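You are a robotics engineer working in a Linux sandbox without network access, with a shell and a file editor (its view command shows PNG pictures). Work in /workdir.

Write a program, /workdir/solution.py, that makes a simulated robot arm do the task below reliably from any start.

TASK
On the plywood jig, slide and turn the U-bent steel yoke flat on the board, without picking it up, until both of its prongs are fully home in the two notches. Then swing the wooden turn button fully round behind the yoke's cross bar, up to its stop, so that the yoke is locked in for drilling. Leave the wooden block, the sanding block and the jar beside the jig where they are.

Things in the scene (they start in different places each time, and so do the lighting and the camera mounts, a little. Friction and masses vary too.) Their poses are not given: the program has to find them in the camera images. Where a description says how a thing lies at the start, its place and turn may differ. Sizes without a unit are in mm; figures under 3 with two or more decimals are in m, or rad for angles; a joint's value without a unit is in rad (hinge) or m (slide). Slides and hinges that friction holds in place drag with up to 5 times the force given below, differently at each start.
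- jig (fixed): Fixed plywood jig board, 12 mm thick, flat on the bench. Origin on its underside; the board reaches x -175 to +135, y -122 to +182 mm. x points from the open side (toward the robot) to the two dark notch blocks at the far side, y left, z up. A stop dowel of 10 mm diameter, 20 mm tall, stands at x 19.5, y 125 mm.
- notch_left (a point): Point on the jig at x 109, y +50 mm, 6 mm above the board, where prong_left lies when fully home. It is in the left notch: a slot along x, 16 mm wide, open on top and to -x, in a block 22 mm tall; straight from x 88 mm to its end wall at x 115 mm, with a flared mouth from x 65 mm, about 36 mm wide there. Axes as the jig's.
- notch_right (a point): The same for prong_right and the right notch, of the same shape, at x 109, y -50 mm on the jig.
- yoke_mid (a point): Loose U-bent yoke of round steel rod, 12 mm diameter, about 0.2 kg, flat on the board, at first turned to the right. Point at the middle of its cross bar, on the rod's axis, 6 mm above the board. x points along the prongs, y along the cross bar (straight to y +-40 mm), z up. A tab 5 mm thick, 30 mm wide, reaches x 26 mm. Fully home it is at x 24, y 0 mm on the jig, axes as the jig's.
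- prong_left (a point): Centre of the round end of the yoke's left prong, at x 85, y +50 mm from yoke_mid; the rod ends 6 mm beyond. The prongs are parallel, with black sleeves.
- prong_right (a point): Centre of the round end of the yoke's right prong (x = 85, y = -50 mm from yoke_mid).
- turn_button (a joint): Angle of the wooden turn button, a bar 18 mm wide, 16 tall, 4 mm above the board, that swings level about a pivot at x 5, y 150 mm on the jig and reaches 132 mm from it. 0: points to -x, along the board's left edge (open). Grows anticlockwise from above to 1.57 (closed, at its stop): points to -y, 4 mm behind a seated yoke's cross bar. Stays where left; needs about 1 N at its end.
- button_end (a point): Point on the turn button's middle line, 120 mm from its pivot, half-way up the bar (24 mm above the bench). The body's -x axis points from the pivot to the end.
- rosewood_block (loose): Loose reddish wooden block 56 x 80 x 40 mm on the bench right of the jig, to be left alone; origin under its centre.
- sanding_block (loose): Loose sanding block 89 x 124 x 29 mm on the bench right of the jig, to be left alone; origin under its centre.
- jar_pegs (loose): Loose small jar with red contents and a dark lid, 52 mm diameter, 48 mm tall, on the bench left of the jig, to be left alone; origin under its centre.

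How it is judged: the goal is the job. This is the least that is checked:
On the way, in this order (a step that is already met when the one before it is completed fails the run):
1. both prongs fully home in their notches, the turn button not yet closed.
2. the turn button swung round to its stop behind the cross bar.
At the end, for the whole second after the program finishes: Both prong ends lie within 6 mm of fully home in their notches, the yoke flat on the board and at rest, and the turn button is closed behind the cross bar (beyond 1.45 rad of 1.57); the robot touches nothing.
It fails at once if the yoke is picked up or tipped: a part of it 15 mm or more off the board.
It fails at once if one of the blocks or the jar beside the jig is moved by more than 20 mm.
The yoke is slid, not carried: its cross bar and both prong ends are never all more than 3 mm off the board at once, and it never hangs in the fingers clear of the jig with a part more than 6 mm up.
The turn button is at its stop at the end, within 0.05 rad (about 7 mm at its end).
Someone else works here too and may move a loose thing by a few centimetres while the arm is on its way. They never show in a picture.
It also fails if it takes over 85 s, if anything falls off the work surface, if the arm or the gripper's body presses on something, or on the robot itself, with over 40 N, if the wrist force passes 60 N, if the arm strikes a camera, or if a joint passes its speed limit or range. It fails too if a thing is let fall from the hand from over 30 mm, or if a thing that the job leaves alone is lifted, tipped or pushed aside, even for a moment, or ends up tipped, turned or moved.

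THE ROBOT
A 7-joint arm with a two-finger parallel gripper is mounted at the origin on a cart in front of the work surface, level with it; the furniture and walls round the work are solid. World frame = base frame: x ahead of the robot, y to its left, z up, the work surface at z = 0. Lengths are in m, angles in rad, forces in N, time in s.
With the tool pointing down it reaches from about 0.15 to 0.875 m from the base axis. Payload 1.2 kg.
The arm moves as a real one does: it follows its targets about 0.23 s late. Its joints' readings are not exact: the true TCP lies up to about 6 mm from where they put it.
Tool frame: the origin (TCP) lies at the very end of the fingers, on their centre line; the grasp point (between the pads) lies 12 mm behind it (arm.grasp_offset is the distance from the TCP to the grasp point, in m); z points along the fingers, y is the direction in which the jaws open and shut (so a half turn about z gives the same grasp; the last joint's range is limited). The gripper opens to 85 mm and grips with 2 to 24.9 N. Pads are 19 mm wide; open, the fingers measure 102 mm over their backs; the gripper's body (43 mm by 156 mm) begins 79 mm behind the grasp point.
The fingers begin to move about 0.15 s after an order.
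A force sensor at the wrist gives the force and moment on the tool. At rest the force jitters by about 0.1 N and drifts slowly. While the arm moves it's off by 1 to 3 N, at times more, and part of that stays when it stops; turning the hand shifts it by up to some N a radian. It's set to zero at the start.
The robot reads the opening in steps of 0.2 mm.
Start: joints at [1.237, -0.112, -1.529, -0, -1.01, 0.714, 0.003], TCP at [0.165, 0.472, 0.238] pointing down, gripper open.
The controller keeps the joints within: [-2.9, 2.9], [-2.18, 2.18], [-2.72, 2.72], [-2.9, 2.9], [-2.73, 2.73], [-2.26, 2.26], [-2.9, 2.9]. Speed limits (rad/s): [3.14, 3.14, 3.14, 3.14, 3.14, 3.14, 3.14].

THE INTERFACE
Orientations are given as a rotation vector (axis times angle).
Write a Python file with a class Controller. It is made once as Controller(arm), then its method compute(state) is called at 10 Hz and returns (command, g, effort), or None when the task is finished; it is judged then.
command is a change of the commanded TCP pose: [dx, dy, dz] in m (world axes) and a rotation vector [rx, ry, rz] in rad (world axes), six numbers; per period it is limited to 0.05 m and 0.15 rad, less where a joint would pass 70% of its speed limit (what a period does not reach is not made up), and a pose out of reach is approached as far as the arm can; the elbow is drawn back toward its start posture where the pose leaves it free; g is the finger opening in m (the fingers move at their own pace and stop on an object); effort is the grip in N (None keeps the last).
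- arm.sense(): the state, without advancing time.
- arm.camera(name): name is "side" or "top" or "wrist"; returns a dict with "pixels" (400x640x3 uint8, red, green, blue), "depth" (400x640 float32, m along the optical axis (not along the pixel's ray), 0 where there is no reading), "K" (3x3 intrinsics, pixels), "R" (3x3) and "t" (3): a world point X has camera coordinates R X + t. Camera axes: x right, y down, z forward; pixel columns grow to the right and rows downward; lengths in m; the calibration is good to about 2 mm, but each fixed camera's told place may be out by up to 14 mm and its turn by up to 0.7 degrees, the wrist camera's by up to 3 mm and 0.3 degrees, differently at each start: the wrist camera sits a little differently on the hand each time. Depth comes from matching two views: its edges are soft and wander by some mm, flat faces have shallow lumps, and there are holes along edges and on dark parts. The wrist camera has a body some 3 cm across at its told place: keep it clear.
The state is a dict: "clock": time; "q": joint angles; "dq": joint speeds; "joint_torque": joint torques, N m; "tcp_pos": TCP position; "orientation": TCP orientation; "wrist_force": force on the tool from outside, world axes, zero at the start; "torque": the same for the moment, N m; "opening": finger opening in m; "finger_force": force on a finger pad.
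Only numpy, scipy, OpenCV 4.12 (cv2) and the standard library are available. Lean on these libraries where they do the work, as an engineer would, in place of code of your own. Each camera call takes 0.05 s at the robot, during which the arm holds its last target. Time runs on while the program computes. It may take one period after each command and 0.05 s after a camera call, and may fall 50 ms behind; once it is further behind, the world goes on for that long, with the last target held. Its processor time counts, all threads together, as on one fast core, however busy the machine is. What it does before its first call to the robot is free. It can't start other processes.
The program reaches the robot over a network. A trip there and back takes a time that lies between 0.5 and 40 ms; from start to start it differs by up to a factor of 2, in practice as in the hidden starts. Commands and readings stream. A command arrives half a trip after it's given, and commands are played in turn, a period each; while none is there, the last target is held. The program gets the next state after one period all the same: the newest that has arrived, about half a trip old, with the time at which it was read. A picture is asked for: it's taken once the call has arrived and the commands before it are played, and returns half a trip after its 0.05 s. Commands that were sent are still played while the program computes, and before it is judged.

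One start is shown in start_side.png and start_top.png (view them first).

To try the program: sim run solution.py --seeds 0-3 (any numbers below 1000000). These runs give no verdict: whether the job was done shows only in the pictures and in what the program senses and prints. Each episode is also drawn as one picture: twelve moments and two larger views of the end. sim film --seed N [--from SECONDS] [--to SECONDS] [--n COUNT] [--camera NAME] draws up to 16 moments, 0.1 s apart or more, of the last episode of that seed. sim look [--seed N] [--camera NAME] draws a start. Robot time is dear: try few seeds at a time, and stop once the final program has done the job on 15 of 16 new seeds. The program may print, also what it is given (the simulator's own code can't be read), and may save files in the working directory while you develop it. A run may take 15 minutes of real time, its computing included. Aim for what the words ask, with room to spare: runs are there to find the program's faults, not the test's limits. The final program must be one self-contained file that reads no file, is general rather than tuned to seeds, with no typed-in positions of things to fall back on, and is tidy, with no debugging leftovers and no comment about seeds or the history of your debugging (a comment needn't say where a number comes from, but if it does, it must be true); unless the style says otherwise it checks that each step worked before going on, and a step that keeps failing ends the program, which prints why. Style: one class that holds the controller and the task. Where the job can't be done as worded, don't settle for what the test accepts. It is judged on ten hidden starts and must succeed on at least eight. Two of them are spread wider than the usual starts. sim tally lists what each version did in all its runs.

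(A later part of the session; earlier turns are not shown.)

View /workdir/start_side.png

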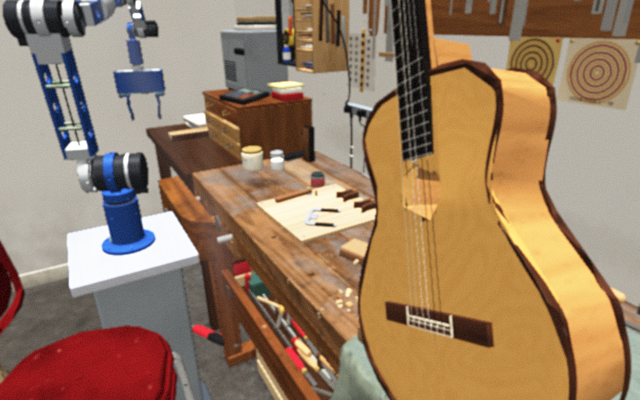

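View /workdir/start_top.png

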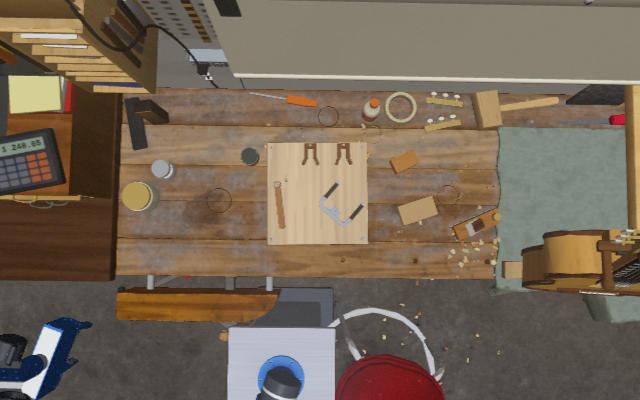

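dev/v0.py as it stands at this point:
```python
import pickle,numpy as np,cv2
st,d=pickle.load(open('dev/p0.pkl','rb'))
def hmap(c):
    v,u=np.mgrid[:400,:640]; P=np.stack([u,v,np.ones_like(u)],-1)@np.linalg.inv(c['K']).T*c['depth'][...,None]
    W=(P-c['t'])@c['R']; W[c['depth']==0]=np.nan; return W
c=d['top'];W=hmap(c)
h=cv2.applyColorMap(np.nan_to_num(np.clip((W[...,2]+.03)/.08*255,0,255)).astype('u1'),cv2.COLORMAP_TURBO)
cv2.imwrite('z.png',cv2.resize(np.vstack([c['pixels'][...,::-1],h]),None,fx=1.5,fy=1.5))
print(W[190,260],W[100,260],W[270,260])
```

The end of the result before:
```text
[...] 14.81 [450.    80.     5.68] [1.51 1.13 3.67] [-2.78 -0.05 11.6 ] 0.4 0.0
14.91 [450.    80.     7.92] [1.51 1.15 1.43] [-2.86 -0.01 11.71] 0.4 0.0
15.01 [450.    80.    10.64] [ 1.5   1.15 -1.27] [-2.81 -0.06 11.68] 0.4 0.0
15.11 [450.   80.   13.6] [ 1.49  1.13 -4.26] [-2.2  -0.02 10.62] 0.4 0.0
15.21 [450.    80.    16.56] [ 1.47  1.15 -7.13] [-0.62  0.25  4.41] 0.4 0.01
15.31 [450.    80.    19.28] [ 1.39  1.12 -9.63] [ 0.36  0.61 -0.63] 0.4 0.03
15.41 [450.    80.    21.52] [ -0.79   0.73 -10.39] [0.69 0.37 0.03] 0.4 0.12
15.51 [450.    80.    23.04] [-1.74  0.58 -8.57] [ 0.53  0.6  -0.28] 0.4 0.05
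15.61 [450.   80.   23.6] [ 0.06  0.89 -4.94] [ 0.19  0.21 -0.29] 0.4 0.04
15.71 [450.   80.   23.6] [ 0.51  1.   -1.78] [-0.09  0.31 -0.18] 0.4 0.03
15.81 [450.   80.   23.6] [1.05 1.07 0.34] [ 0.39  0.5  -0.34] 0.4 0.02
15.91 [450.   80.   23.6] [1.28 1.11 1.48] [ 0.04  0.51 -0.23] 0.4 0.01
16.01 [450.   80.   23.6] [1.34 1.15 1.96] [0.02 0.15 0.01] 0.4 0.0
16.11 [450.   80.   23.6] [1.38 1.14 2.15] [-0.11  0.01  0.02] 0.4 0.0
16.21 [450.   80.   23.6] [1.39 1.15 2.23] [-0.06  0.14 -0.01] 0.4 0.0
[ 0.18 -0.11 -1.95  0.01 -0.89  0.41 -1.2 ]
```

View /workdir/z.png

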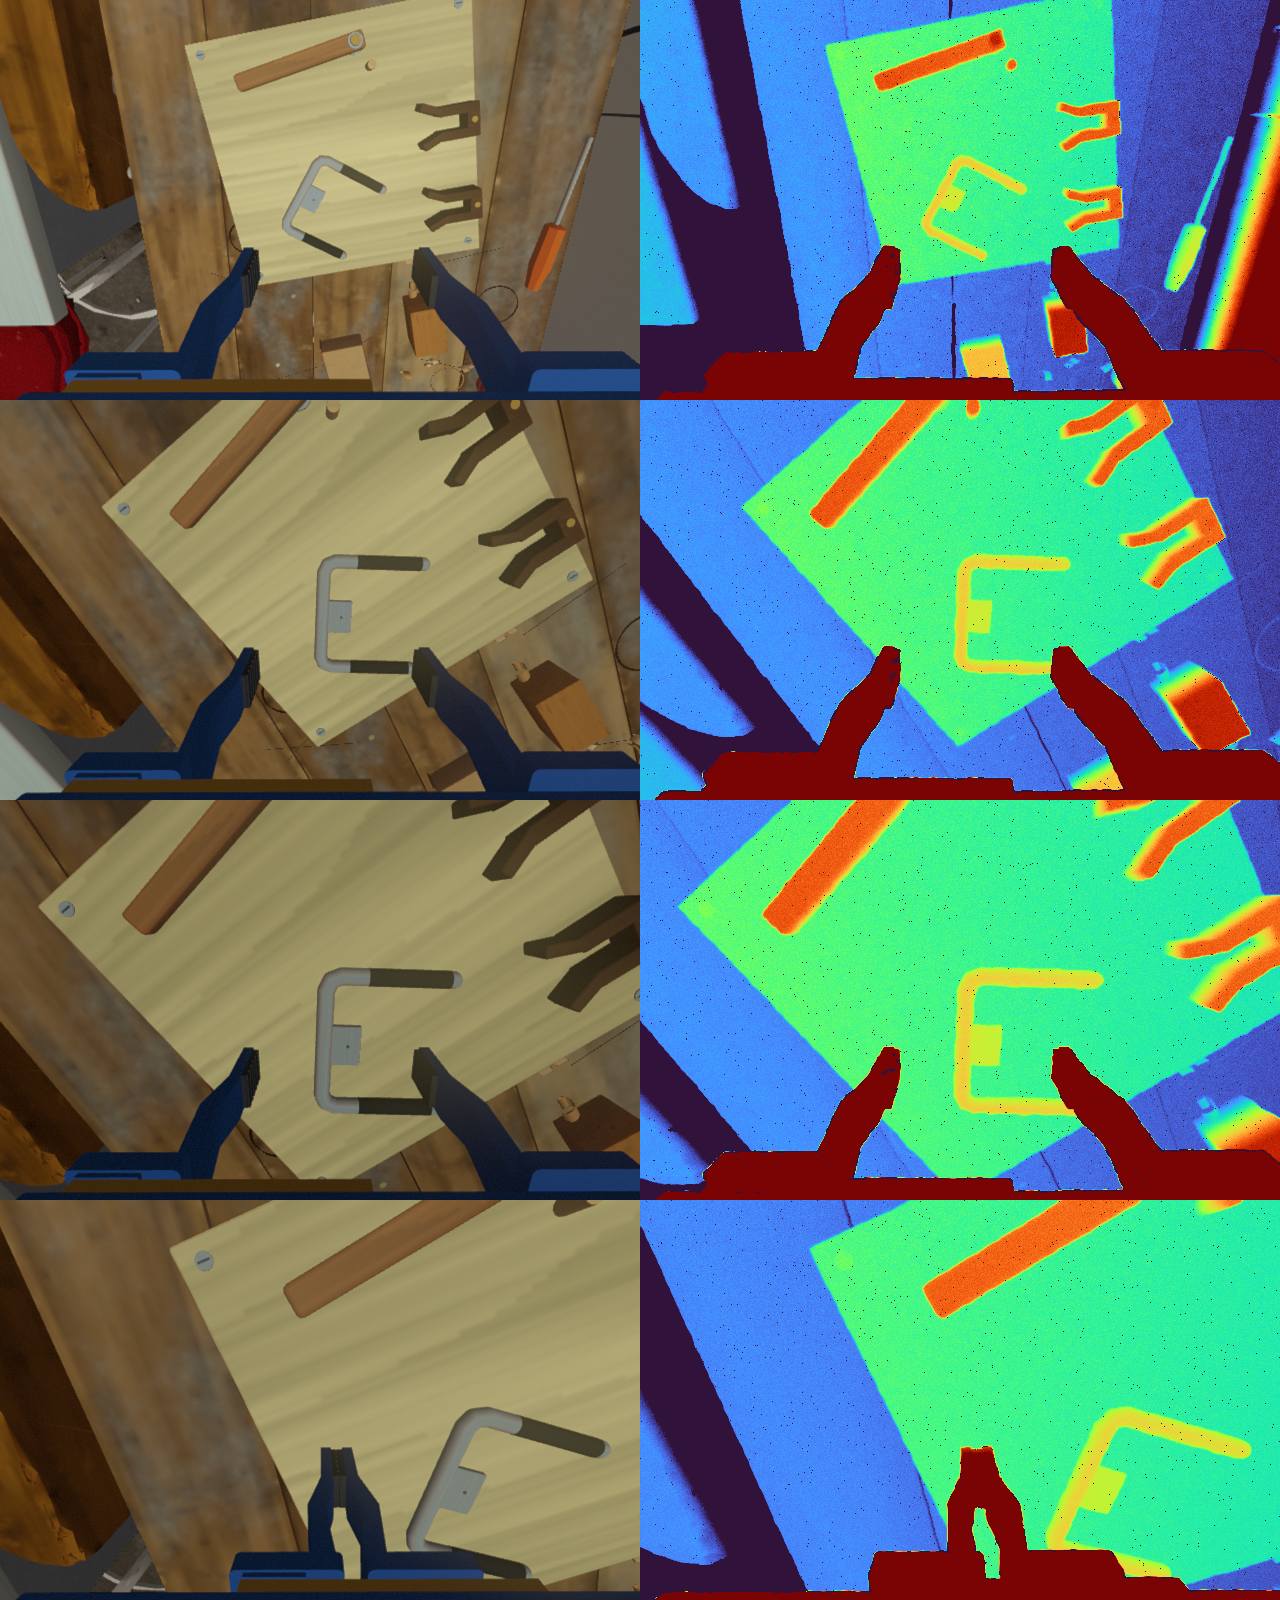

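```bash
cd /workdir; cat > dev/v2.py <<'E'
import pickle,numpy as np,cv2
from scipy.spatial.transform import Rotation as Rot
np.set_printoptions(precision=2,suppress=True,linewidth=200)
log,pics=pickle.load(open('dev/p1.pkl','rb'))
out=[]
for st,c in pics:
    v,u=np.mgrid[:400,:640]; P=np.stack([u,v,np.ones_like(u)],-1)@np.linalg.inv(c['K']).T*c['depth'][...,None]
    ok=c['depth']>0; W=((P-c['t'])@c['R'])[ok]; col=c['pixels'][ok]
    m=(np.abs(W[:,0]-.55)<.11)&(np.abs(W[:,1]-.09)<.11)&(W[:,2]<.02)
    Q=W[m];A=np.c_[Q[:,:2]-st['tcp_pos'][:2],np.ones(len(Q))]; k=np.ones(len(Q),bool)
    for t in(.004,.002,.0015,.0015): p=np.linalg.lstsq(A[k],Q[k,2],rcond=None)[0]; k=np.abs(A@p-Q[:,2])<t
    print('slope deg',np.degrees(p[:2]),'z',p[2]*1e3,'rms',np.std((A@p-Q[:,2])[k])*1e3,'tool z',np.degrees(Rot.from_rotvec(st['orientation']).as_matrix()[:2,2]), 'holes',1-ok.mean())
    n=np.r_[-p[:2],1];n/=np.linalg.norm(n); R=Rot.align_vectors([[0,0,1]],[n])[0]
    L=R.apply(W-st['tcp_pos'])+st['tcp_pos']; L[:,2]-=np.median(L[m][k,2])
    o=np.argsort(L[:,2]);L=L[o];col=col[o]; s=L[:,2]<.035;L=L[s];col=col[s]
    H=np.zeros((720,720,3),'u1'); i=((.76-L[:,0])*2000).astype(int);j=((.27-L[:,1])*2000).astype(int);g=(i>=0)&(i<720)&(j>=0)&(j<720)
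    H[i[g],j[g]]=cv2.applyColorMap(np.clip((L[g,2]+.003)/.03*255,0,255).astype('u1')[:,None],cv2.COLORMAP_TURBO)[:,0]
    out.append(H)
    if len(out)==5:
        T=(W-st['tcp_pos'])@Rot.from_rotvec(st['orientation']).as_matrix(); f=T[(np.abs(T[:,0])<.015)&(np.abs(T[:,1])<.02)&(T[:,2]<-.003)&(T[:,2]>-.015)]; print(np.percentile(f,[2,50,98],axis=0)*1e3)
cv2.imwrite('z.png',np.vstack([np.hstack(out[:2]),np.hstack(out[2:4])]))
E
python3 dev/v2.py
```

View /workdir/z.png

```text
slope deg [-0.64  0.08] z 9.865395860113821 rms 0.6753104647834514 tool z [0.12 0.42] holes 0.018457031249999978
slope deg [-0.66  0.12] z 9.722160194192977 rms 0.6355475314151042 tool z [0.35 0.31] holes 0.011722656250000019
slope deg [-0.67  0.12] z 9.624922551684776 rms 0.6127884109108446 tool z [0.35 0.31] holes 0.009445312500000025
slope deg [-0.68  0.05] z 9.791952519058677 rms 0.592123070391439 tool z [0.24 0.39] holes 0.01092187499999997
slope deg [-0.68  0.04] z 9.764208840528612 rms 0.5834887476776672 tool z [0.18 0.37] holes 0.008472656250000044
[[ -9.04 -14.09 -14.64]
 [ -8.14   0.82  -8.78]
 [ 12.43  11.34  -3.29]]
```

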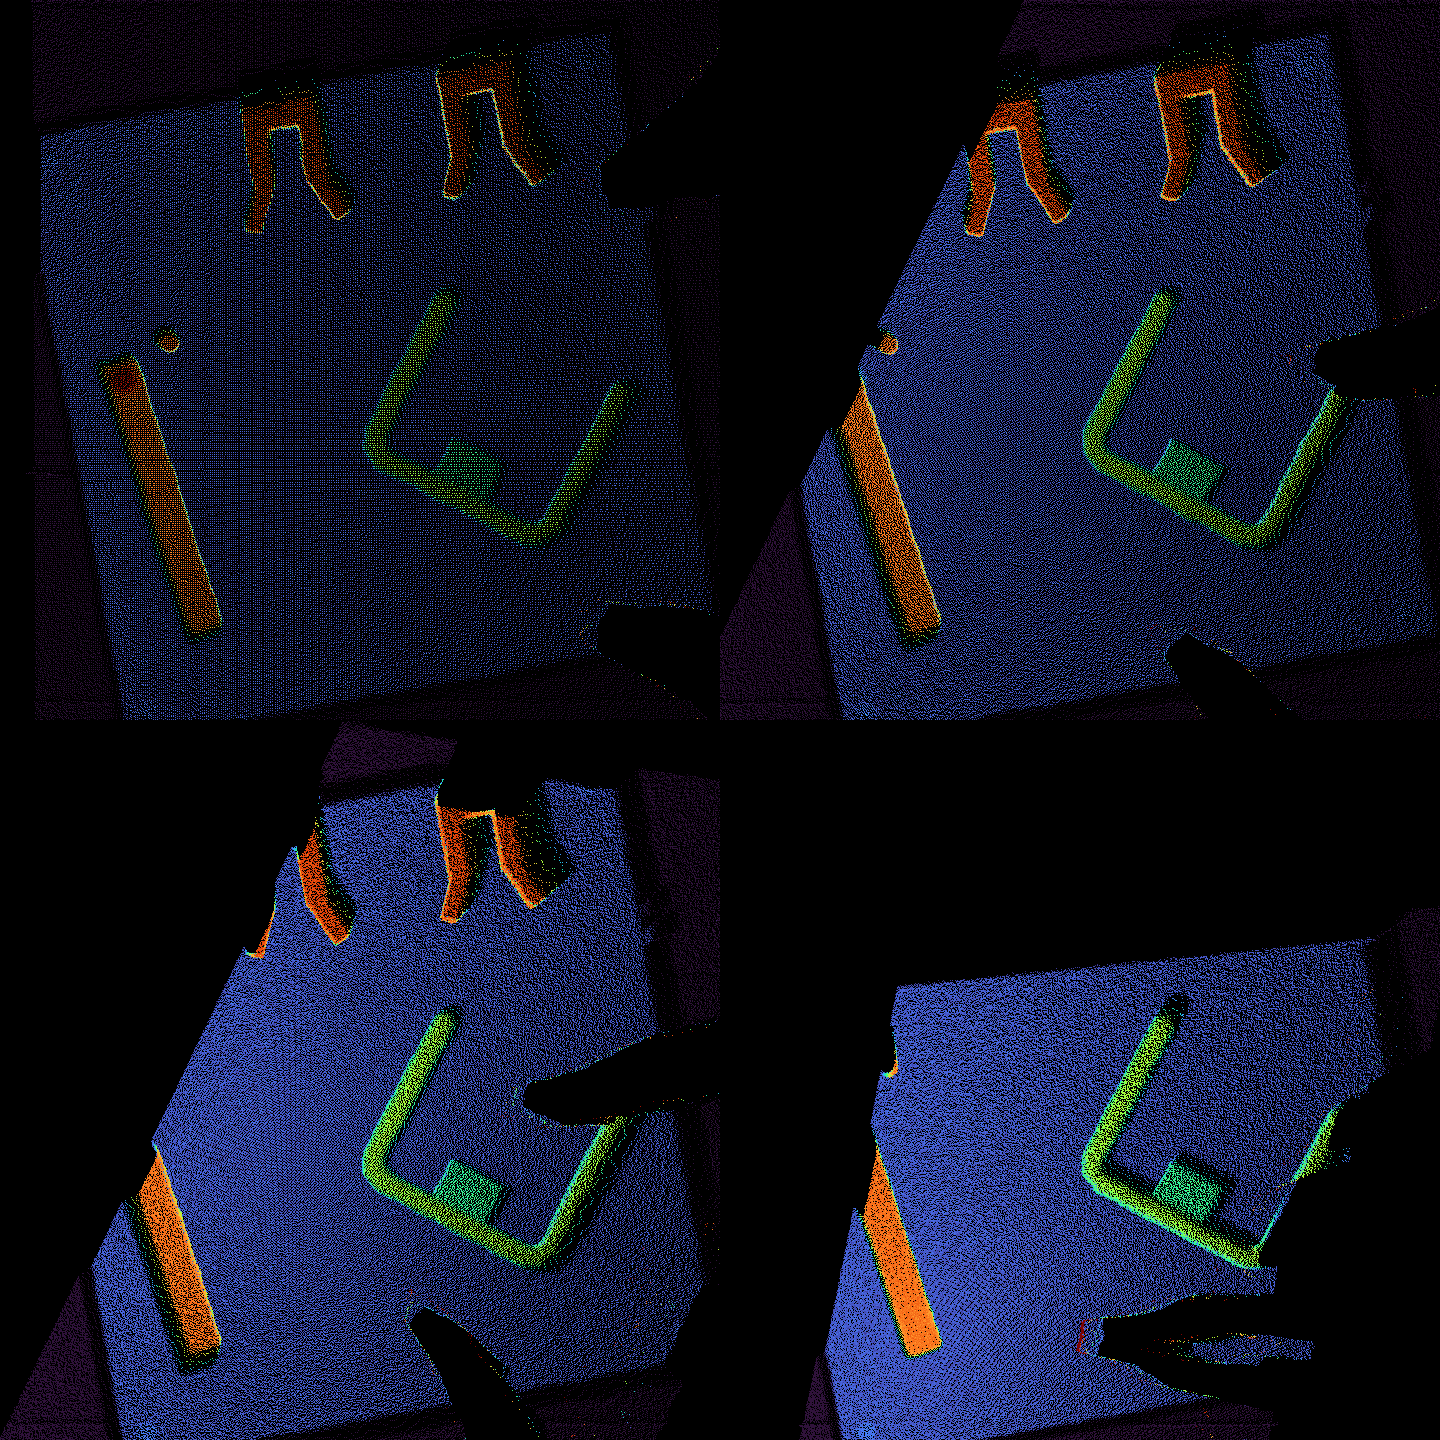

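```bash
cd /workdir; cat > solution.py <<'E'
"""Slide the yoke home in the jig's notches and lock it with the turn button.

The top camera gives the jig roughly; everything else is measured in the wrist
camera's depth pictures. The yoke is pinched across its bar and tab and slid
while pressed lightly on the board. The button is pushed with the closed fingers.

Planar poses are (x, y, yaw); hand poses are (x, y, z, yaw), the tool pointing
down and the jaws opening along yaw. Units are m, rad, N and s.
"""
import cv2
import numpy as np
from scipy.ndimage import distance_transform_edt, map_coordinates
from scipy.optimize import least_squares
from scipy.spatial import cKDTree
from scipy.spatial.transform import Rotation

PERIOD = 0.1
TIME_LIMIT = 82.0
ATTEMPTS = 3

# The jig, in its own frame; heights are above the board.
BOARD_LOW, BOARD_HIGH = np.array([-0.175, -0.122]), np.array([0.135, 0.182])
BOARD_THICKNESS = 0.012
BLOCK_HEIGHT = 0.022
NOTCH_Y = 0.050
HALF_BLOCK = np.array([[135, 0], [115, 0], [115, 8], [88, 8], [65, 18],
                       [68, 26], [88, 18], [135, 18]]) * 1e-3
DOWEL, DOWEL_RADIUS = np.array([0.0195, 0.125]), 0.005
PIVOT = np.array([0.005, 0.150])
BUTTON_LENGTH, BUTTON_HALF_WIDTH, BUTTON_STOP = 0.132, 0.009, 1.57
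HOME = np.array([0.024, 0.0, 0.0])
STAGE_X = -0.035                    # yoke lined up, its prongs short of the mouths
FIELD_LOW, FIELD_SIZE, FIELD_CELL = -0.25, 0.5, 0.0005

# The yoke, in its own frame.
ROD_RADIUS = 0.006
ROD_PATH = np.array([[85, 50], [10, 50], [3, 47], [0, 40],
                     [0, -40], [3, -47], [10, -50], [85, -50]]) * 1e-3
PRONGS = ROD_PATH[[0, -1]]
PINCH = np.array([0.010, 0.0, 0.0])  # midway between the bar's back and the tab's edge
PINCH_WIDTH = 0.032

# How the hand works.
SURVEY = np.array([-0.035, 0.0, 0.0])
SURVEY_HEIGHT = 0.22
JAWS_WIDE, JAWS_READY = 0.085, 0.058
GRIP = 22.0
TIP_CLEARANCE = 0.002               # fingertips above the board while sliding
PRESS = 3.0                         # holds the yoke down on the board
FINGER_HALF_WIDTH = 0.010           # closed fingers, along the jaws' axis
PUSH_RADIUS, PUSH_HEIGHT = 0.112, 0.008
CREEP = 0.005                       # speed when feeling for a stop
STOP_FORCE = 4.0
BUMP_FORCE = 16.0
HOME_TOLERANCE, STOP_TOLERANCE = 0.0035, 0.03


class Controller:
    def __init__(self, arm):
        self.arm = arm
        self.state = None
        self.target = None          # commanded hand pose
        self.jaws = JAWS_WIDE
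        self.jig = None             # pose of the jig
        self.board_z = BOARD_THICKNESS
        self.touch_offset = 0.0     # board height as felt, less board height as seen
        self.idle_force = None      # wrist force just before the pinch
        self.press_shift = 0.0      # height correction that keeps the yoke pressed down
        self.rod_axis = self.resample(ROD_PATH, 0.0005)
        self.rod_tree = cKDTree(self.rod_axis)
        self.fixture_field = self.make_fixture_field()
        self.task = self.run()

    def compute(self, state):
        self.state = state
        try:
            if state["clock"] > TIME_LIMIT:
                raise RuntimeError("out of time")
            command = next(self.task, None)
        except RuntimeError as reason:
            print(f"Stopped: {reason}.")
            return None
        return None if command is None else (command, self.jaws, GRIP)

    # ------------------------------------------------------------------ task

    def run(self):
        self.jig = self.find_jig_roughly()
        yield from self.take_over()
        yoke, button = yield from self.survey()

        for _ in range(ATTEMPTS):
            yield from self.seat_yoke(yoke, button)
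            yoke, button = yield from self.survey()
            if self.home_error(yoke) < HOME_TOLERANCE:
                break
        else:
            raise RuntimeError("the yoke will not go home in the notches")

        for _ in range(ATTEMPTS):
            yield from self.close_button(button)
            yoke, button = yield from self.survey()
            if self.home_error(yoke) > HOME_TOLERANCE:
                raise RuntimeError("the yoke has left its seat")
            if button > BUTTON_STOP - STOP_TOLERANCE:
                break
        else:
            raise RuntimeError("the turn button will not reach its stop")
        print(f"Done: prongs {self.home_error(yoke) * 1e3:.1f} mm from home, "
              f"button at {button:.3f} rad.")

    def survey(self):
        """Look at the whole jig from above; return the yoke's pose and the button's angle."""
        for attempt in range(ATTEMPTS):
            self.jaws = JAWS_WIDE
            spot = self.compose(self.jig, SURVEY - [0, 0.015 * attempt, 0])
            yield from self.travel(self.hand_pose(spot, SURVEY_HEIGHT))
            cloud = self.look()
            if not self.find_jig(cloud):
                continue
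            yoke, button = self.find_yoke(cloud), self.find_button(cloud)
            if yoke is not None and button is not None:
                return yoke, button
        raise RuntimeError("cannot make out the jig, the yoke and the button")

    def home_error(self, yoke):
        """How far the worse prong end is from home."""
        home = self.to_parent(self.compose(self.jig, HOME), PRONGS)
        return np.linalg.norm(self.to_parent(yoke, PRONGS) - home, axis=1).max()

    def seat_yoke(self, yoke, button):
        """Pinch the yoke, line it up, push it home and let go."""
        for _ in range(ATTEMPTS + 1):
            if (yield from self.pinch_yoke(yoke)):
                break
            yield from self.let_go()
            yoke, button = yield from self.survey()
        else:
            raise RuntimeError("cannot get hold of the yoke")
        if (yield from self.line_up(button)):
            yield from self.push_home()
        yield from self.let_go()

    def pinch_yoke(self, yoke):
        """Come down on the yoke, following it if it is moved; True once it is held."""
        self.jaws = JAWS_READY
        heights = [0.07, 0.022]
        for _ in range(6):
            yield from self.travel(self.hand_pose(self.compose(yoke, PINCH), heights[0]))
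            yoke = self.find_yoke(self.look())
            if yoke is None:
                return False
            if self.is_between_jaws(yoke):
                heights.pop(0)
            if not heights:
                break
        else:
            return False

        yield from self.move(self.hand_pose(self.compose(yoke, PINCH), 0.017), pause=0.1)
        if not (yield from self.touch_board()):
            return False
        yoke = self.fit_yoke(self.look(), yoke)
        if yoke is None or not self.is_between_jaws(yoke):
            return False

        self.idle_force = self.state["wrist_force"].copy()
        self.press_shift = 0.0
        self.jaws = 0.0
        yield from self.wait(0.8)
        return abs(self.state["opening"] - PINCH_WIDTH) < 0.003

    def is_between_jaws(self, yoke):
        offset = self.relative(self.hand(), self.compose(yoke, PINCH))
        return np.all(np.abs(offset) < [0.006, 0.005, 0.08])

    def touch_board(self):
        """Feel for the board and stay just above it; False if something else is in the way."""
        felt = yield from self.feel(np.array([0, 0, -1.0]), 0.024, force=2.0, speed=0.007)
        offset = self.state["tcp_pos"][2] - self.board_z
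        self.target_z = None
        found = felt and abs(offset) < 0.0055
        if found:
            self.touch_offset = offset
        clear = self.target.copy()
        clear[2] = self.state["tcp_pos"][2] + TIP_CLEARANCE
        yield self.step(clear)
        yield from self.wait(0.6)
        return found

    def held_yoke(self):
        """Measure the pinched yoke on the jig; None if it is not where the hand has it."""
        cloud = self.look()
        self.fit_jig(cloud, self.jig, turn=False)
        yoke = self.fit_yoke(cloud, self.compose(self.hand(), -PINCH))
        return None if yoke is None else self.relative(self.jig, yoke)

    def line_up(self, button):
        """Slide and turn the yoke until its prongs point into the notches."""
        for _ in range(ATTEMPTS + 1):
            yoke = self.held_yoke()
            if yoke is None:
                return False
            if abs(yoke[1]) < 0.0012 and abs(yoke[2]) < 0.015:
                return True
            if not (yield from self.slide(yoke, self.plan_slide(yoke, button))):
                return False
        return False

    def plan_slide(self, yoke, button):
        """Way points to the line-up pose, backing off first if the fixtures are in the way."""
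        def clearance(pose):
            rod = self.to_parent(pose, self.rod_axis[::6])
            return min(self.fixture_distance(rod).min(),
                       self.button_distance(rod, button).min()) - ROD_RADIUS

        def room(route):
            legs = zip([yoke] + route, route)
            return min(clearance(p) for a, b in legs for p in np.linspace(a, b, 15)[1:])

        routes = [[np.array([STAGE_X, 0, 0])]]
        for back in (0.015, 0.03, 0.05, 0.07):
            for heading in (0.0, yoke[2]):
                via = yoke - back * np.array([np.cos(heading), np.sin(heading), 0])
                routes.append([via, np.array([min(STAGE_X, via[0]), 0, 0])])
        wanted = min(0.005, clearance(yoke) - 0.0005)
        return max(routes, key=lambda route: min(room(route), wanted))

    def slide(self, yoke, route, speed=0.04):
        """Slide the held yoke from its pose on the jig through others; False if blocked."""
        grasp = self.relative(self.compose(self.jig, yoke), self.target[[0, 1, 3]])
        for start, end in zip([yoke] + route, route):
            change = end - start
            duration = max(np.linalg.norm(change[:2]) / speed, abs(change[2]) / 0.3, 0.5)
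            for share in self.ease(duration):
                x, y, yaw = self.compose(self.compose(self.jig, start + share * change), grasp)
                yield self.step([x, y, self.target[2] + self.press(), yaw])
                if np.linalg.norm(self.state["wrist_force"] - self.idle_force) > BUMP_FORCE:
                    yield from self.relax()
                    return False
        for _ in range(5):
            yield self.step(self.target + [0, 0, self.press(), 0])
        return True

    def press(self):
        """The height change for this period that keeps a light load on the held yoke."""
        load = self.state["wrist_force"][2] - self.idle_force[2]
        shift = np.clip(self.press_shift + 4e-5 * np.clip(load - PRESS, -5, 5), -0.003, 0.001)
        change, self.press_shift = shift - self.press_shift, shift
        return change

    def push_home(self):
        """Run the prongs into the notches, the last bit by feel."""
        yoke = self.held_yoke()
        if yoke is None:
            return
        if (yield from self.slide(yoke, [HOME - [0.008, 0, 0]], speed=0.025)):
            ahead = np.array([np.cos(self.jig[2]), np.sin(self.jig[2]), 0])
            yield from self.feel(ahead, 0.014, run_up=0.003)
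            yield from self.wait(0.2)
            yield from self.relax()

    def let_go(self):
        self.jaws = JAWS_READY
        yield from self.wait(0.6)
        yield from self.move(self.hand_pose(self.target[[0, 1, 3]], 0.06), pause=0)

    def close_button(self, button):
        """Push the button round with the backs of the closed fingers, up to its stop."""
        def beside(angle, gap, height):
            bar = self.compose(self.jig, [*PIVOT, angle])
            side = BUTTON_HALF_WIDTH + FINGER_HALF_WIDTH + gap
            return self.hand_pose(self.compose(bar, [-PUSH_RADIUS, side, -np.pi / 2]), height)

        self.jaws = 0.0
        yield from self.travel(beside(button, 0.010, 0.05))
        self.look()
        yield from self.move(beside(button, 0.010, PUSH_HEIGHT), speed=0.03, pause=0.2)
        yield from self.move(beside(button, 0.0, PUSH_HEIGHT), speed=0.02, pause=0)

        nearly = max(button, BUTTON_STOP - 0.09)
        idle = self.state["wrist_force"].copy()
        for share in self.ease(max((nearly - button) / 0.3, PERIOD)):
            yield self.step(beside(button + share * (nearly - button), 0.0, PUSH_HEIGHT))
            if np.linalg.norm(self.state["wrist_force"] - idle) > BUMP_FORCE:
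                break
        else:
            yield from self.wait(0.3)
            ahead = np.array([np.cos(self.jig[2]), np.sin(self.jig[2]), 0])
            yield from self.feel(ahead, 0.022, run_up=0.004)
        yield from self.relax()

        away = self.compose(self.target[[0, 1, 3]], [-0.008, 0, 0])
        yield from self.move(self.hand_pose(away, PUSH_HEIGHT), pause=0.1)
        yield from self.move(self.hand_pose(away, 0.06), pause=0)

    # ---------------------------------------------------------------- motion

    def hand(self):
        """The hand's planar pose as the joints read it."""
        jaw_axis = -Rotation.from_rotvec(self.state["orientation"]).as_matrix()[:, 1]
        return np.array([*self.state["tcp_pos"][:2], np.arctan2(jaw_axis[1], jaw_axis[0])])

    def hand_pose(self, planar, height):
        return np.array([*planar[:2], self.board_z + self.touch_offset + height, planar[2]])

    def take_over(self):
        """Let the arm settle, take its pose as the target and stand the tool upright."""
        yield from self.wait(0.6)
        x, y, yaw = self.hand()
        self.target = np.array([x, y, self.state["tcp_pos"][2], yaw])
        tool_axis = Rotation.from_rotvec(self.state["orientation"]).as_matrix()[:, 2]
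        yield np.r_[0, 0, 0, np.cross(tool_axis, [0, 0, -1])]

    def step(self, pose):
        """The command that takes the target to pose."""
        change = np.asarray(pose) - self.target
        self.target = self.target + change
        return np.r_[change[:3], 0, 0, self.wrap(change[3])]

    def wait(self, duration):
        for _ in range(round(duration / PERIOD)):
            yield np.zeros(6)

    def move(self, pose, speed=0.16, pause=0.6):
        """Move in a straight line through free space."""
        start, change = self.target, pose - self.target
        change[3] = self.wrap(change[3])
        distance = np.linalg.norm(change[:3])
        idle = self.state["wrist_force"].copy()
        duration = max(distance / speed, 3 * np.sqrt(distance), abs(change[3]) / 0.8, 0.2)
        for share in self.ease(duration):
            yield self.step(start + share * change)
            if np.linalg.norm(self.state["wrist_force"] - idle) > BUMP_FORCE:
                yield from self.relax()
                raise RuntimeError("the hand ran into something")
        yield from self.wait(pause)

    def travel(self, pose):
        """Move to pose, first rising clear of the jig if it is some way off."""
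        clear = self.hand_pose(self.target[[0, 1, 3]], 0.04)
        if self.target[2] < clear[2] and np.linalg.norm((pose - self.target)[:2]) > 0.01:
            yield from self.move(clear, pause=0)
        yield from self.move(pose)

    def feel(self, direction, reach, run_up=0.0, force=STOP_FORCE, speed=CREEP):
        """Creep until the resistance rises by force over that of the run-up; True if it did."""
        def resistance():
            return -self.state["wrist_force"] @ direction

        drag = resistance()
        for travelled in np.arange(0, reach, speed * PERIOD):
            yield self.step(self.target + np.r_[direction * speed * PERIOD, 0])
            if resistance() > min(drag + force, BUMP_FORCE):
                return True
            if travelled < run_up:
                drag = max(drag, resistance())
        return False

    def relax(self):
        """Take the load off by bringing the target back to where the hand is."""
        yield self.step([*self.state["tcp_pos"], self.target[3]])
        yield from self.wait(0.3)

    # ------------------------------------------------------------ perception

    def depth_points(self, camera):
        picture = self.arm.camera(camera)
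        rows, columns = np.nonzero(picture["depth"] > 0)
        rays = np.column_stack([columns, rows, np.ones_like(rows)]) @ np.linalg.inv(picture["K"]).T
        return (rays * picture["depth"][rows, columns, None] - picture["t"]) @ picture["R"]

    def look(self):
        """The wrist camera's points round the jig as (x, y, height above the board)."""
        points = self.depth_points("wrist")
        outside = self.board_distance(self.to_local(self.jig, points[:, :2]))
        low = np.abs(points[:, 2] - BOARD_THICKNESS) < 0.045
        board = points[low & (outside < -0.02)][::10]
        if len(board) < 300:
            raise RuntimeError("the wrist camera does not see the board")

        tcp = self.state["tcp_pos"]
        design = np.column_stack([board[:, :2] - tcp[:2], np.ones(len(board))])
        plane = np.array([0, 0, np.median(board[:, 2])])
        for band in (0.005, 0.003, 0.002, 0.002):
            flat = np.abs(design @ plane - board[:, 2]) < band
            plane = np.linalg.lstsq(design[flat], board[flat, 2], rcond=None)[0]
        self.board_z = plane[2]

        # The board is level, so any slope is an error in the hand's tilt.
        level = Rotation.from_rotvec([-plane[1], plane[0], 0]).as_matrix()
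        return (points[low & (outside < 0.06)] - tcp) @ level.T + tcp - [0, 0, self.board_z]

    def match(self, points, centre, span, cell, model, yaws):
        """Best pose and score of a height model(xy) in the points' height map round centre."""
        size = int(span / cell)
        heights = model(self.grid(-0.22, 0.44, cell))
        rows, columns = np.nonzero(heights > heights.min())
        margin = int(0.02 / cell)
        corner = np.array([rows.min(), columns.min()]) - margin
        template = heights[corner[0]:rows.max() + margin, corner[1]:columns.max() + margin]
        template_low = corner * cell - 0.22
        best = (-1.0, None)
        for yaw in yaws:
            frame = np.array([*centre, yaw])
            index = np.floor(self.to_local(frame, points[:, :2]) / cell + size / 2).astype(int)
            inside = np.all((index >= 0) & (index < size), axis=1)
            flat = index[inside] @ [size, 1]
            count = np.maximum(np.bincount(flat, minlength=size * size), 1)
            image = np.bincount(flat, points[inside, 2], size * size) / count
            scores = cv2.matchTemplate(image.reshape(size, size).astype(np.float32) * 100,
                                       template.astype(np.float32) * 100, cv2.TM_CCOEFF_NORMED)
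            _, score, _, (column, row) = cv2.minMaxLoc(scores)
            if score > best[0]:
                origin = (np.array([row, column]) - size / 2 + 0.5) * cell - template_low
                best = (score, self.compose(frame, [*origin, 0]))
        return best

    def jig_heights(self, xy):
        """The jig's height above the bench."""
        return (BOARD_THICKNESS * (self.board_distance(xy) < 0)
                + BLOCK_HEIGHT * (self.fixture_distance(xy) < 0))

    def find_jig_roughly(self):
        for _ in range(ATTEMPTS):
            points = self.depth_points("top")
            reachable = np.linalg.norm(points[:, :2], axis=1) < 1.05
            bench = points[reachable & (np.abs(points[:, 2]) < 0.05)]
            bench[:, 2] -= np.median(bench[:, 2])
            score, jig = self.match(bench, np.median(bench[:, :2], axis=0), 1.4, 0.006,
                                    self.jig_heights, np.radians(np.arange(-60, 61, 4)))
            if score > 0.4:
                return jig
        raise RuntimeError("cannot find the jig in the top camera's picture")

    def find_jig(self, cloud):
        """Find the jig near its last known pose; True if found."""
        score, guess = self.match(cloud[::3] + [0, 0, BOARD_THICKNESS], self.jig[:2], 0.52, 0.003,
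                                  self.jig_heights, self.jig[2] + np.radians(np.arange(-6, 7, 2)))
        return score > 0.4 and self.fit_jig(cloud, guess, turn=True)

    def fit_jig(self, cloud, guess, turn):
        """Refine the jig's pose so that its outlines divide the points of each level."""
        xy, height = self.to_local(guess, cloud[:, :2]), cloud[:, 2]
        near_fixture = np.abs(self.fixture_distance(xy)) < 0.006
        near_edge = np.abs(self.board_distance(xy)) < 0.006
        on_board = np.abs(height) < 0.003
        tops = cloud[near_fixture & (height > 0.017) & (height < 0.025) & (xy[:, 0] > 0.05), :2]
        if len(tops) < 300:
            return False
        groups = [(tops, self.fixture_distance, 1),
                  (cloud[near_fixture & on_board, :2], self.fixture_distance, -1)]
        if turn:
            on_bench = np.abs(height + BOARD_THICKNESS) < 0.003
            groups += [(cloud[near_edge & on_board, :2], self.board_distance, 1),
                       (cloud[near_edge & on_bench, :2], self.board_distance, -1)]

        def pose(change):
            return self.compose(guess, change * [1e-3, 1e-3, 1e-2 * turn])

        def misfit(change):
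            wrong_side = [sign * distance(self.to_local(pose(change), points))
                          for points, distance, sign in groups]
            return np.logaddexp(0, np.concatenate(wrong_side) / 0.0007)

        fit = least_squares(misfit, np.ones(3) * 0.1, loss="soft_l1", diff_step=0.02, max_nfev=15)
        if np.mean(fit.fun > 2) > 0.1:
            return False
        self.jig = pose(fit.x)
        return True

    def loose_points(self, cloud):
        """The points over the board that are not on its notch blocks or dowel."""
        xy = self.to_local(self.jig, cloud[:, :2])
        return cloud[(self.board_distance(xy) < 0.02) & (self.fixture_distance(xy) > 0.005)]

    def find_yoke(self, cloud):
        """Search the whole board for the yoke; its pose or None."""
        def yoke_heights(xy):
            return 2 * ROD_RADIUS * (self.rod_tree.query(xy, distance_upper_bound=0.01)[0] < ROD_RADIUS)

        points = self.loose_points(cloud)
        points = points[(points[:, 2] > 0.005) & (points[:, 2] < 0.015)]
        if len(points) < 200:
            return None
        points = points[::len(points) // 4000 + 1]
        _, guess = self.match(points, self.jig[:2], 0.48, 0.004, yoke_heights,
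                              self.jig[2] + np.radians(np.arange(-135, 91, 5)))
        return self.fit_yoke(cloud, guess)

    def fit_yoke(self, cloud, guess):
        """Fit the rod's surface to the points near guess; None if too little of it is there."""
        points = self.loose_points(cloud[(cloud[:, 2] > 0.008) & (cloud[:, 2] < 0.016)])
        yoke = guess
        for reach in (0.010, 0.007):
            xy = self.to_local(yoke, points[:, :2])
            by_tab = np.abs(xy[:, 1]) < 0.019
            rod = points[~by_tab & (self.rod_tree.query(xy, distance_upper_bound=0.02)[0] < reach)]
            if len(rod) < 100:
                return None
            rod = rod[::len(rod) // 1500 + 1]

            def misfit(pose):
                across = self.rod_tree.query(self.to_local(pose, rod[:, :2]))[0]
                return np.hypot(across, rod[:, 2] - ROD_RADIUS) - ROD_RADIUS

            yoke = least_squares(misfit, yoke, loss="soft_l1", f_scale=0.001,
                                 x_scale=[1e-3, 1e-3, 1e-2], max_nfev=15).x
        gaps = cKDTree(rod[:, :2]).query(self.to_parent(yoke, self.rod_axis[::4]))[0]
        return yoke if np.mean(gaps < 0.003) > 0.35 else None

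    def find_button(self, cloud):
        """The button's angle, or None."""
        xy = self.to_local(self.jig, cloud[(cloud[:, 2] > 0.017) & (cloud[:, 2] < 0.024), :2])
        arm = PIVOT - xy[self.fixture_distance(xy) > 0.005]
        radius, bearing = np.linalg.norm(arm, axis=1), np.arctan2(arm[:, 1], arm[:, 0])
        swept = (radius > 0.06) & (radius < BUTTON_LENGTH - 0.004) & (np.abs(bearing - 0.75) < 1.1)
        if swept.sum() < 100:
            return None
        radius, bearing = radius[swept], bearing[swept]
        on_bar = np.abs(bearing - np.median(bearing)) * radius < BUTTON_HALF_WIDTH + 0.003
        return np.mean(bearing[on_bar]) if np.mean(on_bar) > 0.6 else None

    # -------------------------------------------------------------- geometry

    def make_fixture_field(self):
        """Signed distance from the notch blocks and the dowel, on a grid in the jig's frame."""
        xy = self.grid(FIELD_LOW, FIELD_SIZE, FIELD_CELL)
        solid = (np.linalg.norm(xy - DOWEL, axis=-1) < DOWEL_RADIUS).astype(np.uint8)
        for notch in (-NOTCH_Y, NOTCH_Y):
            for mirror in (-1, 1):
                outline = (HALF_BLOCK * [1, mirror] + [0, notch] - FIELD_LOW) / FIELD_CELL
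                cv2.fillPoly(solid, [np.round(outline[:, ::-1]).astype(np.int32)], 1)
        return (distance_transform_edt(1 - solid) - distance_transform_edt(solid)) * FIELD_CELL

    def fixture_distance(self, xy):
        index = np.moveaxis((xy - FIELD_LOW) / FIELD_CELL, -1, 0)
        return map_coordinates(self.fixture_field, index, order=1, mode="nearest")

    @staticmethod
    def board_distance(xy):
        beyond = np.maximum(BOARD_LOW - xy, xy - BOARD_HIGH)
        return np.maximum(beyond[..., 0], beyond[..., 1])

    def button_distance(self, xy, angle):
        x, y = self.to_local([*PIVOT, angle], xy).T
        return np.hypot(x - np.clip(x, -BUTTON_LENGTH, 0), y) - BUTTON_HALF_WIDTH

    @staticmethod
    def grid(low, size, cell):
        ticks = low + cell * np.arange(round(size / cell))
        return np.stack(np.meshgrid(ticks, ticks, indexing="ij"), axis=-1)

    @staticmethod
    def resample(path, spacing):
        length = np.r_[0, np.cumsum(np.linalg.norm(np.diff(path, axis=0), axis=1))]
        ticks = np.arange(0, length[-1], spacing)
        return np.column_stack([np.interp(ticks, length, axis) for axis in path.T])

    @staticmethod
    def ease(duration):
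        """Share of the way covered after each period, starting and ending at rest."""
        time = np.linspace(0, 1, int(np.ceil(duration / PERIOD)) + 1)[1:]
        return time * time * (3 - 2 * time)

    @staticmethod
    def wrap(angle):
        return (angle + np.pi) % (2 * np.pi) - np.pi

    @staticmethod
    def to_parent(frame, xy):
        c, s = np.cos(frame[2]), np.sin(frame[2])
        return xy @ np.array([[c, s], [-s, c]]) + frame[:2]

    @staticmethod
    def to_local(frame, xy):
        c, s = np.cos(frame[2]), np.sin(frame[2])
        return (xy - frame[:2]) @ np.array([[c, -s], [s, c]])

    def compose(self, frame, pose):
        return np.r_[self.to_parent(frame, np.asarray(pose[:2])), frame[2] + pose[2]]

    def relative(self, frame, pose):
        return np.r_[self.to_local(frame, pose[:2]), self.wrap(pose[2] - frame[2])]
E
sed -i '/self.target_z = None/d' solution.py
cat > dev/off.py <<'E'
import sys,pickle,time,numpy as np,cv2
sys.path.insert(0,'/workdir'); import solution as S
np.set_printoptions(precision=2,suppress=True,linewidth=200)
class Arm:
    def camera(s,n): return s.c
def overlay(C,c,yoke,b=None):
    im=cv2.resize(c['pixels'][...,::-1].copy(),None,fx=2,fy=2,interpolation=cv2.INTER_CUBIC)
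    pts=C.depth_points('wrist'); cl=C.look(); 
    out=C.board_distance(C.to_local(C.jig,pts[:,:2])); k=(np.abs(pts[:,2]-.012)<.045)&(out<.06)
    M=np.linalg.lstsq(np.c_[cl,np.ones(len(cl))][::20],pts[k][::20],rcond=None)[0]
    def dr(xy,h,col):
        X=np.c_[xy,np.full(len(xy),h),np.ones(len(xy))]@M; P=(X@c['R'].T+c['t'])@c['K'].T; P=(P[:,:2]/P[:,2:]+.5)*2-.5
        cv2.polylines(im,[np.round(P*16).astype('i4')],False,col,1,cv2.LINE_AA,4)
    for n in(-.05,.05):
        for m in(1,-1): dr(C.to_parent(C.jig,S.HALF_BLOCK*[1,m]+[0,n]),.022,(0,255,0))
    a,bb=S.BOARD_LOW,S.BOARD_HIGH
    dr(C.to_parent(C.jig,np.array([a,[a[0],bb[1]],bb,[bb[0],a[1]],a])),0,(0,255,0))
    if yoke is not None: dr(C.to_parent(yoke,S.ROD_PATH),.006,(0,0,255))
    if b is not None: dr(C.to_parent(C.compose(C.jig,[*S.PIVOT,b]),np.array([[0,9],[-132,9],[-132,-9],[0,-9]])*1e-3),.02,(255,0,0))
    return im
if __name__=='__main__':
    A=Arm();C=S.Controller(A); st,d=pickle.load(open('dev/p0.pkl','rb')); A.c=d['top']
    om=C.match
    def m(*a):
        r=om(*a);print('  score %.2f'%r[0]);return r
    C.match=m
    u=np.array([1e3,1e3,57.3])
    t=time.process_time();C.jig=C.find_jig_roughly();print(C.jig*u,time.process_time()-t)
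    log,pics=pickle.load(open('dev/p1.pkl','rb')); ims=[]
    for i,(st,c) in enumerate(pics):
        A.c=c;C.state=st;t=time.process_time();cl=C.look();t1=time.process_time()
        ok=C.find_jig(cl) if i<1 else C.fit_jig(cl,C.jig,False);t2=time.process_time()
        y=C.find_yoke(cl);t3=time.process_time();b=C.find_button(cl)
        print(ok,C.jig*u,None if y is None else (y*u,C.relative(C.jig,y)*u),b,np.diff([t,t1,t2,t3]))
        ims.append(overlay(C,c,y,b))
    cv2.imwrite('z.png',np.vstack([ims[0][:600,300:],ims[1][:700,300:],ims[2][:700,300:]]))
E
python3 dev/off.py
```

View /workdir/z.png

```text
  score 1.00
[1080.71  -17.07  -60.  ] 0.4918026899999999
Traceback (most recent call last):
  File "/workdir/dev/off.py", line 31, in <module>
    A.c=c;C.state=st;t=time.process_time();cl=C.look();t1=time.process_time()
                                              ~~~~~~^^
  File "/workdir/solution.py", line 379, in look
    raise RuntimeError("the wrist camera does not see the board")
RuntimeError: the wrist camera does not see the board
```

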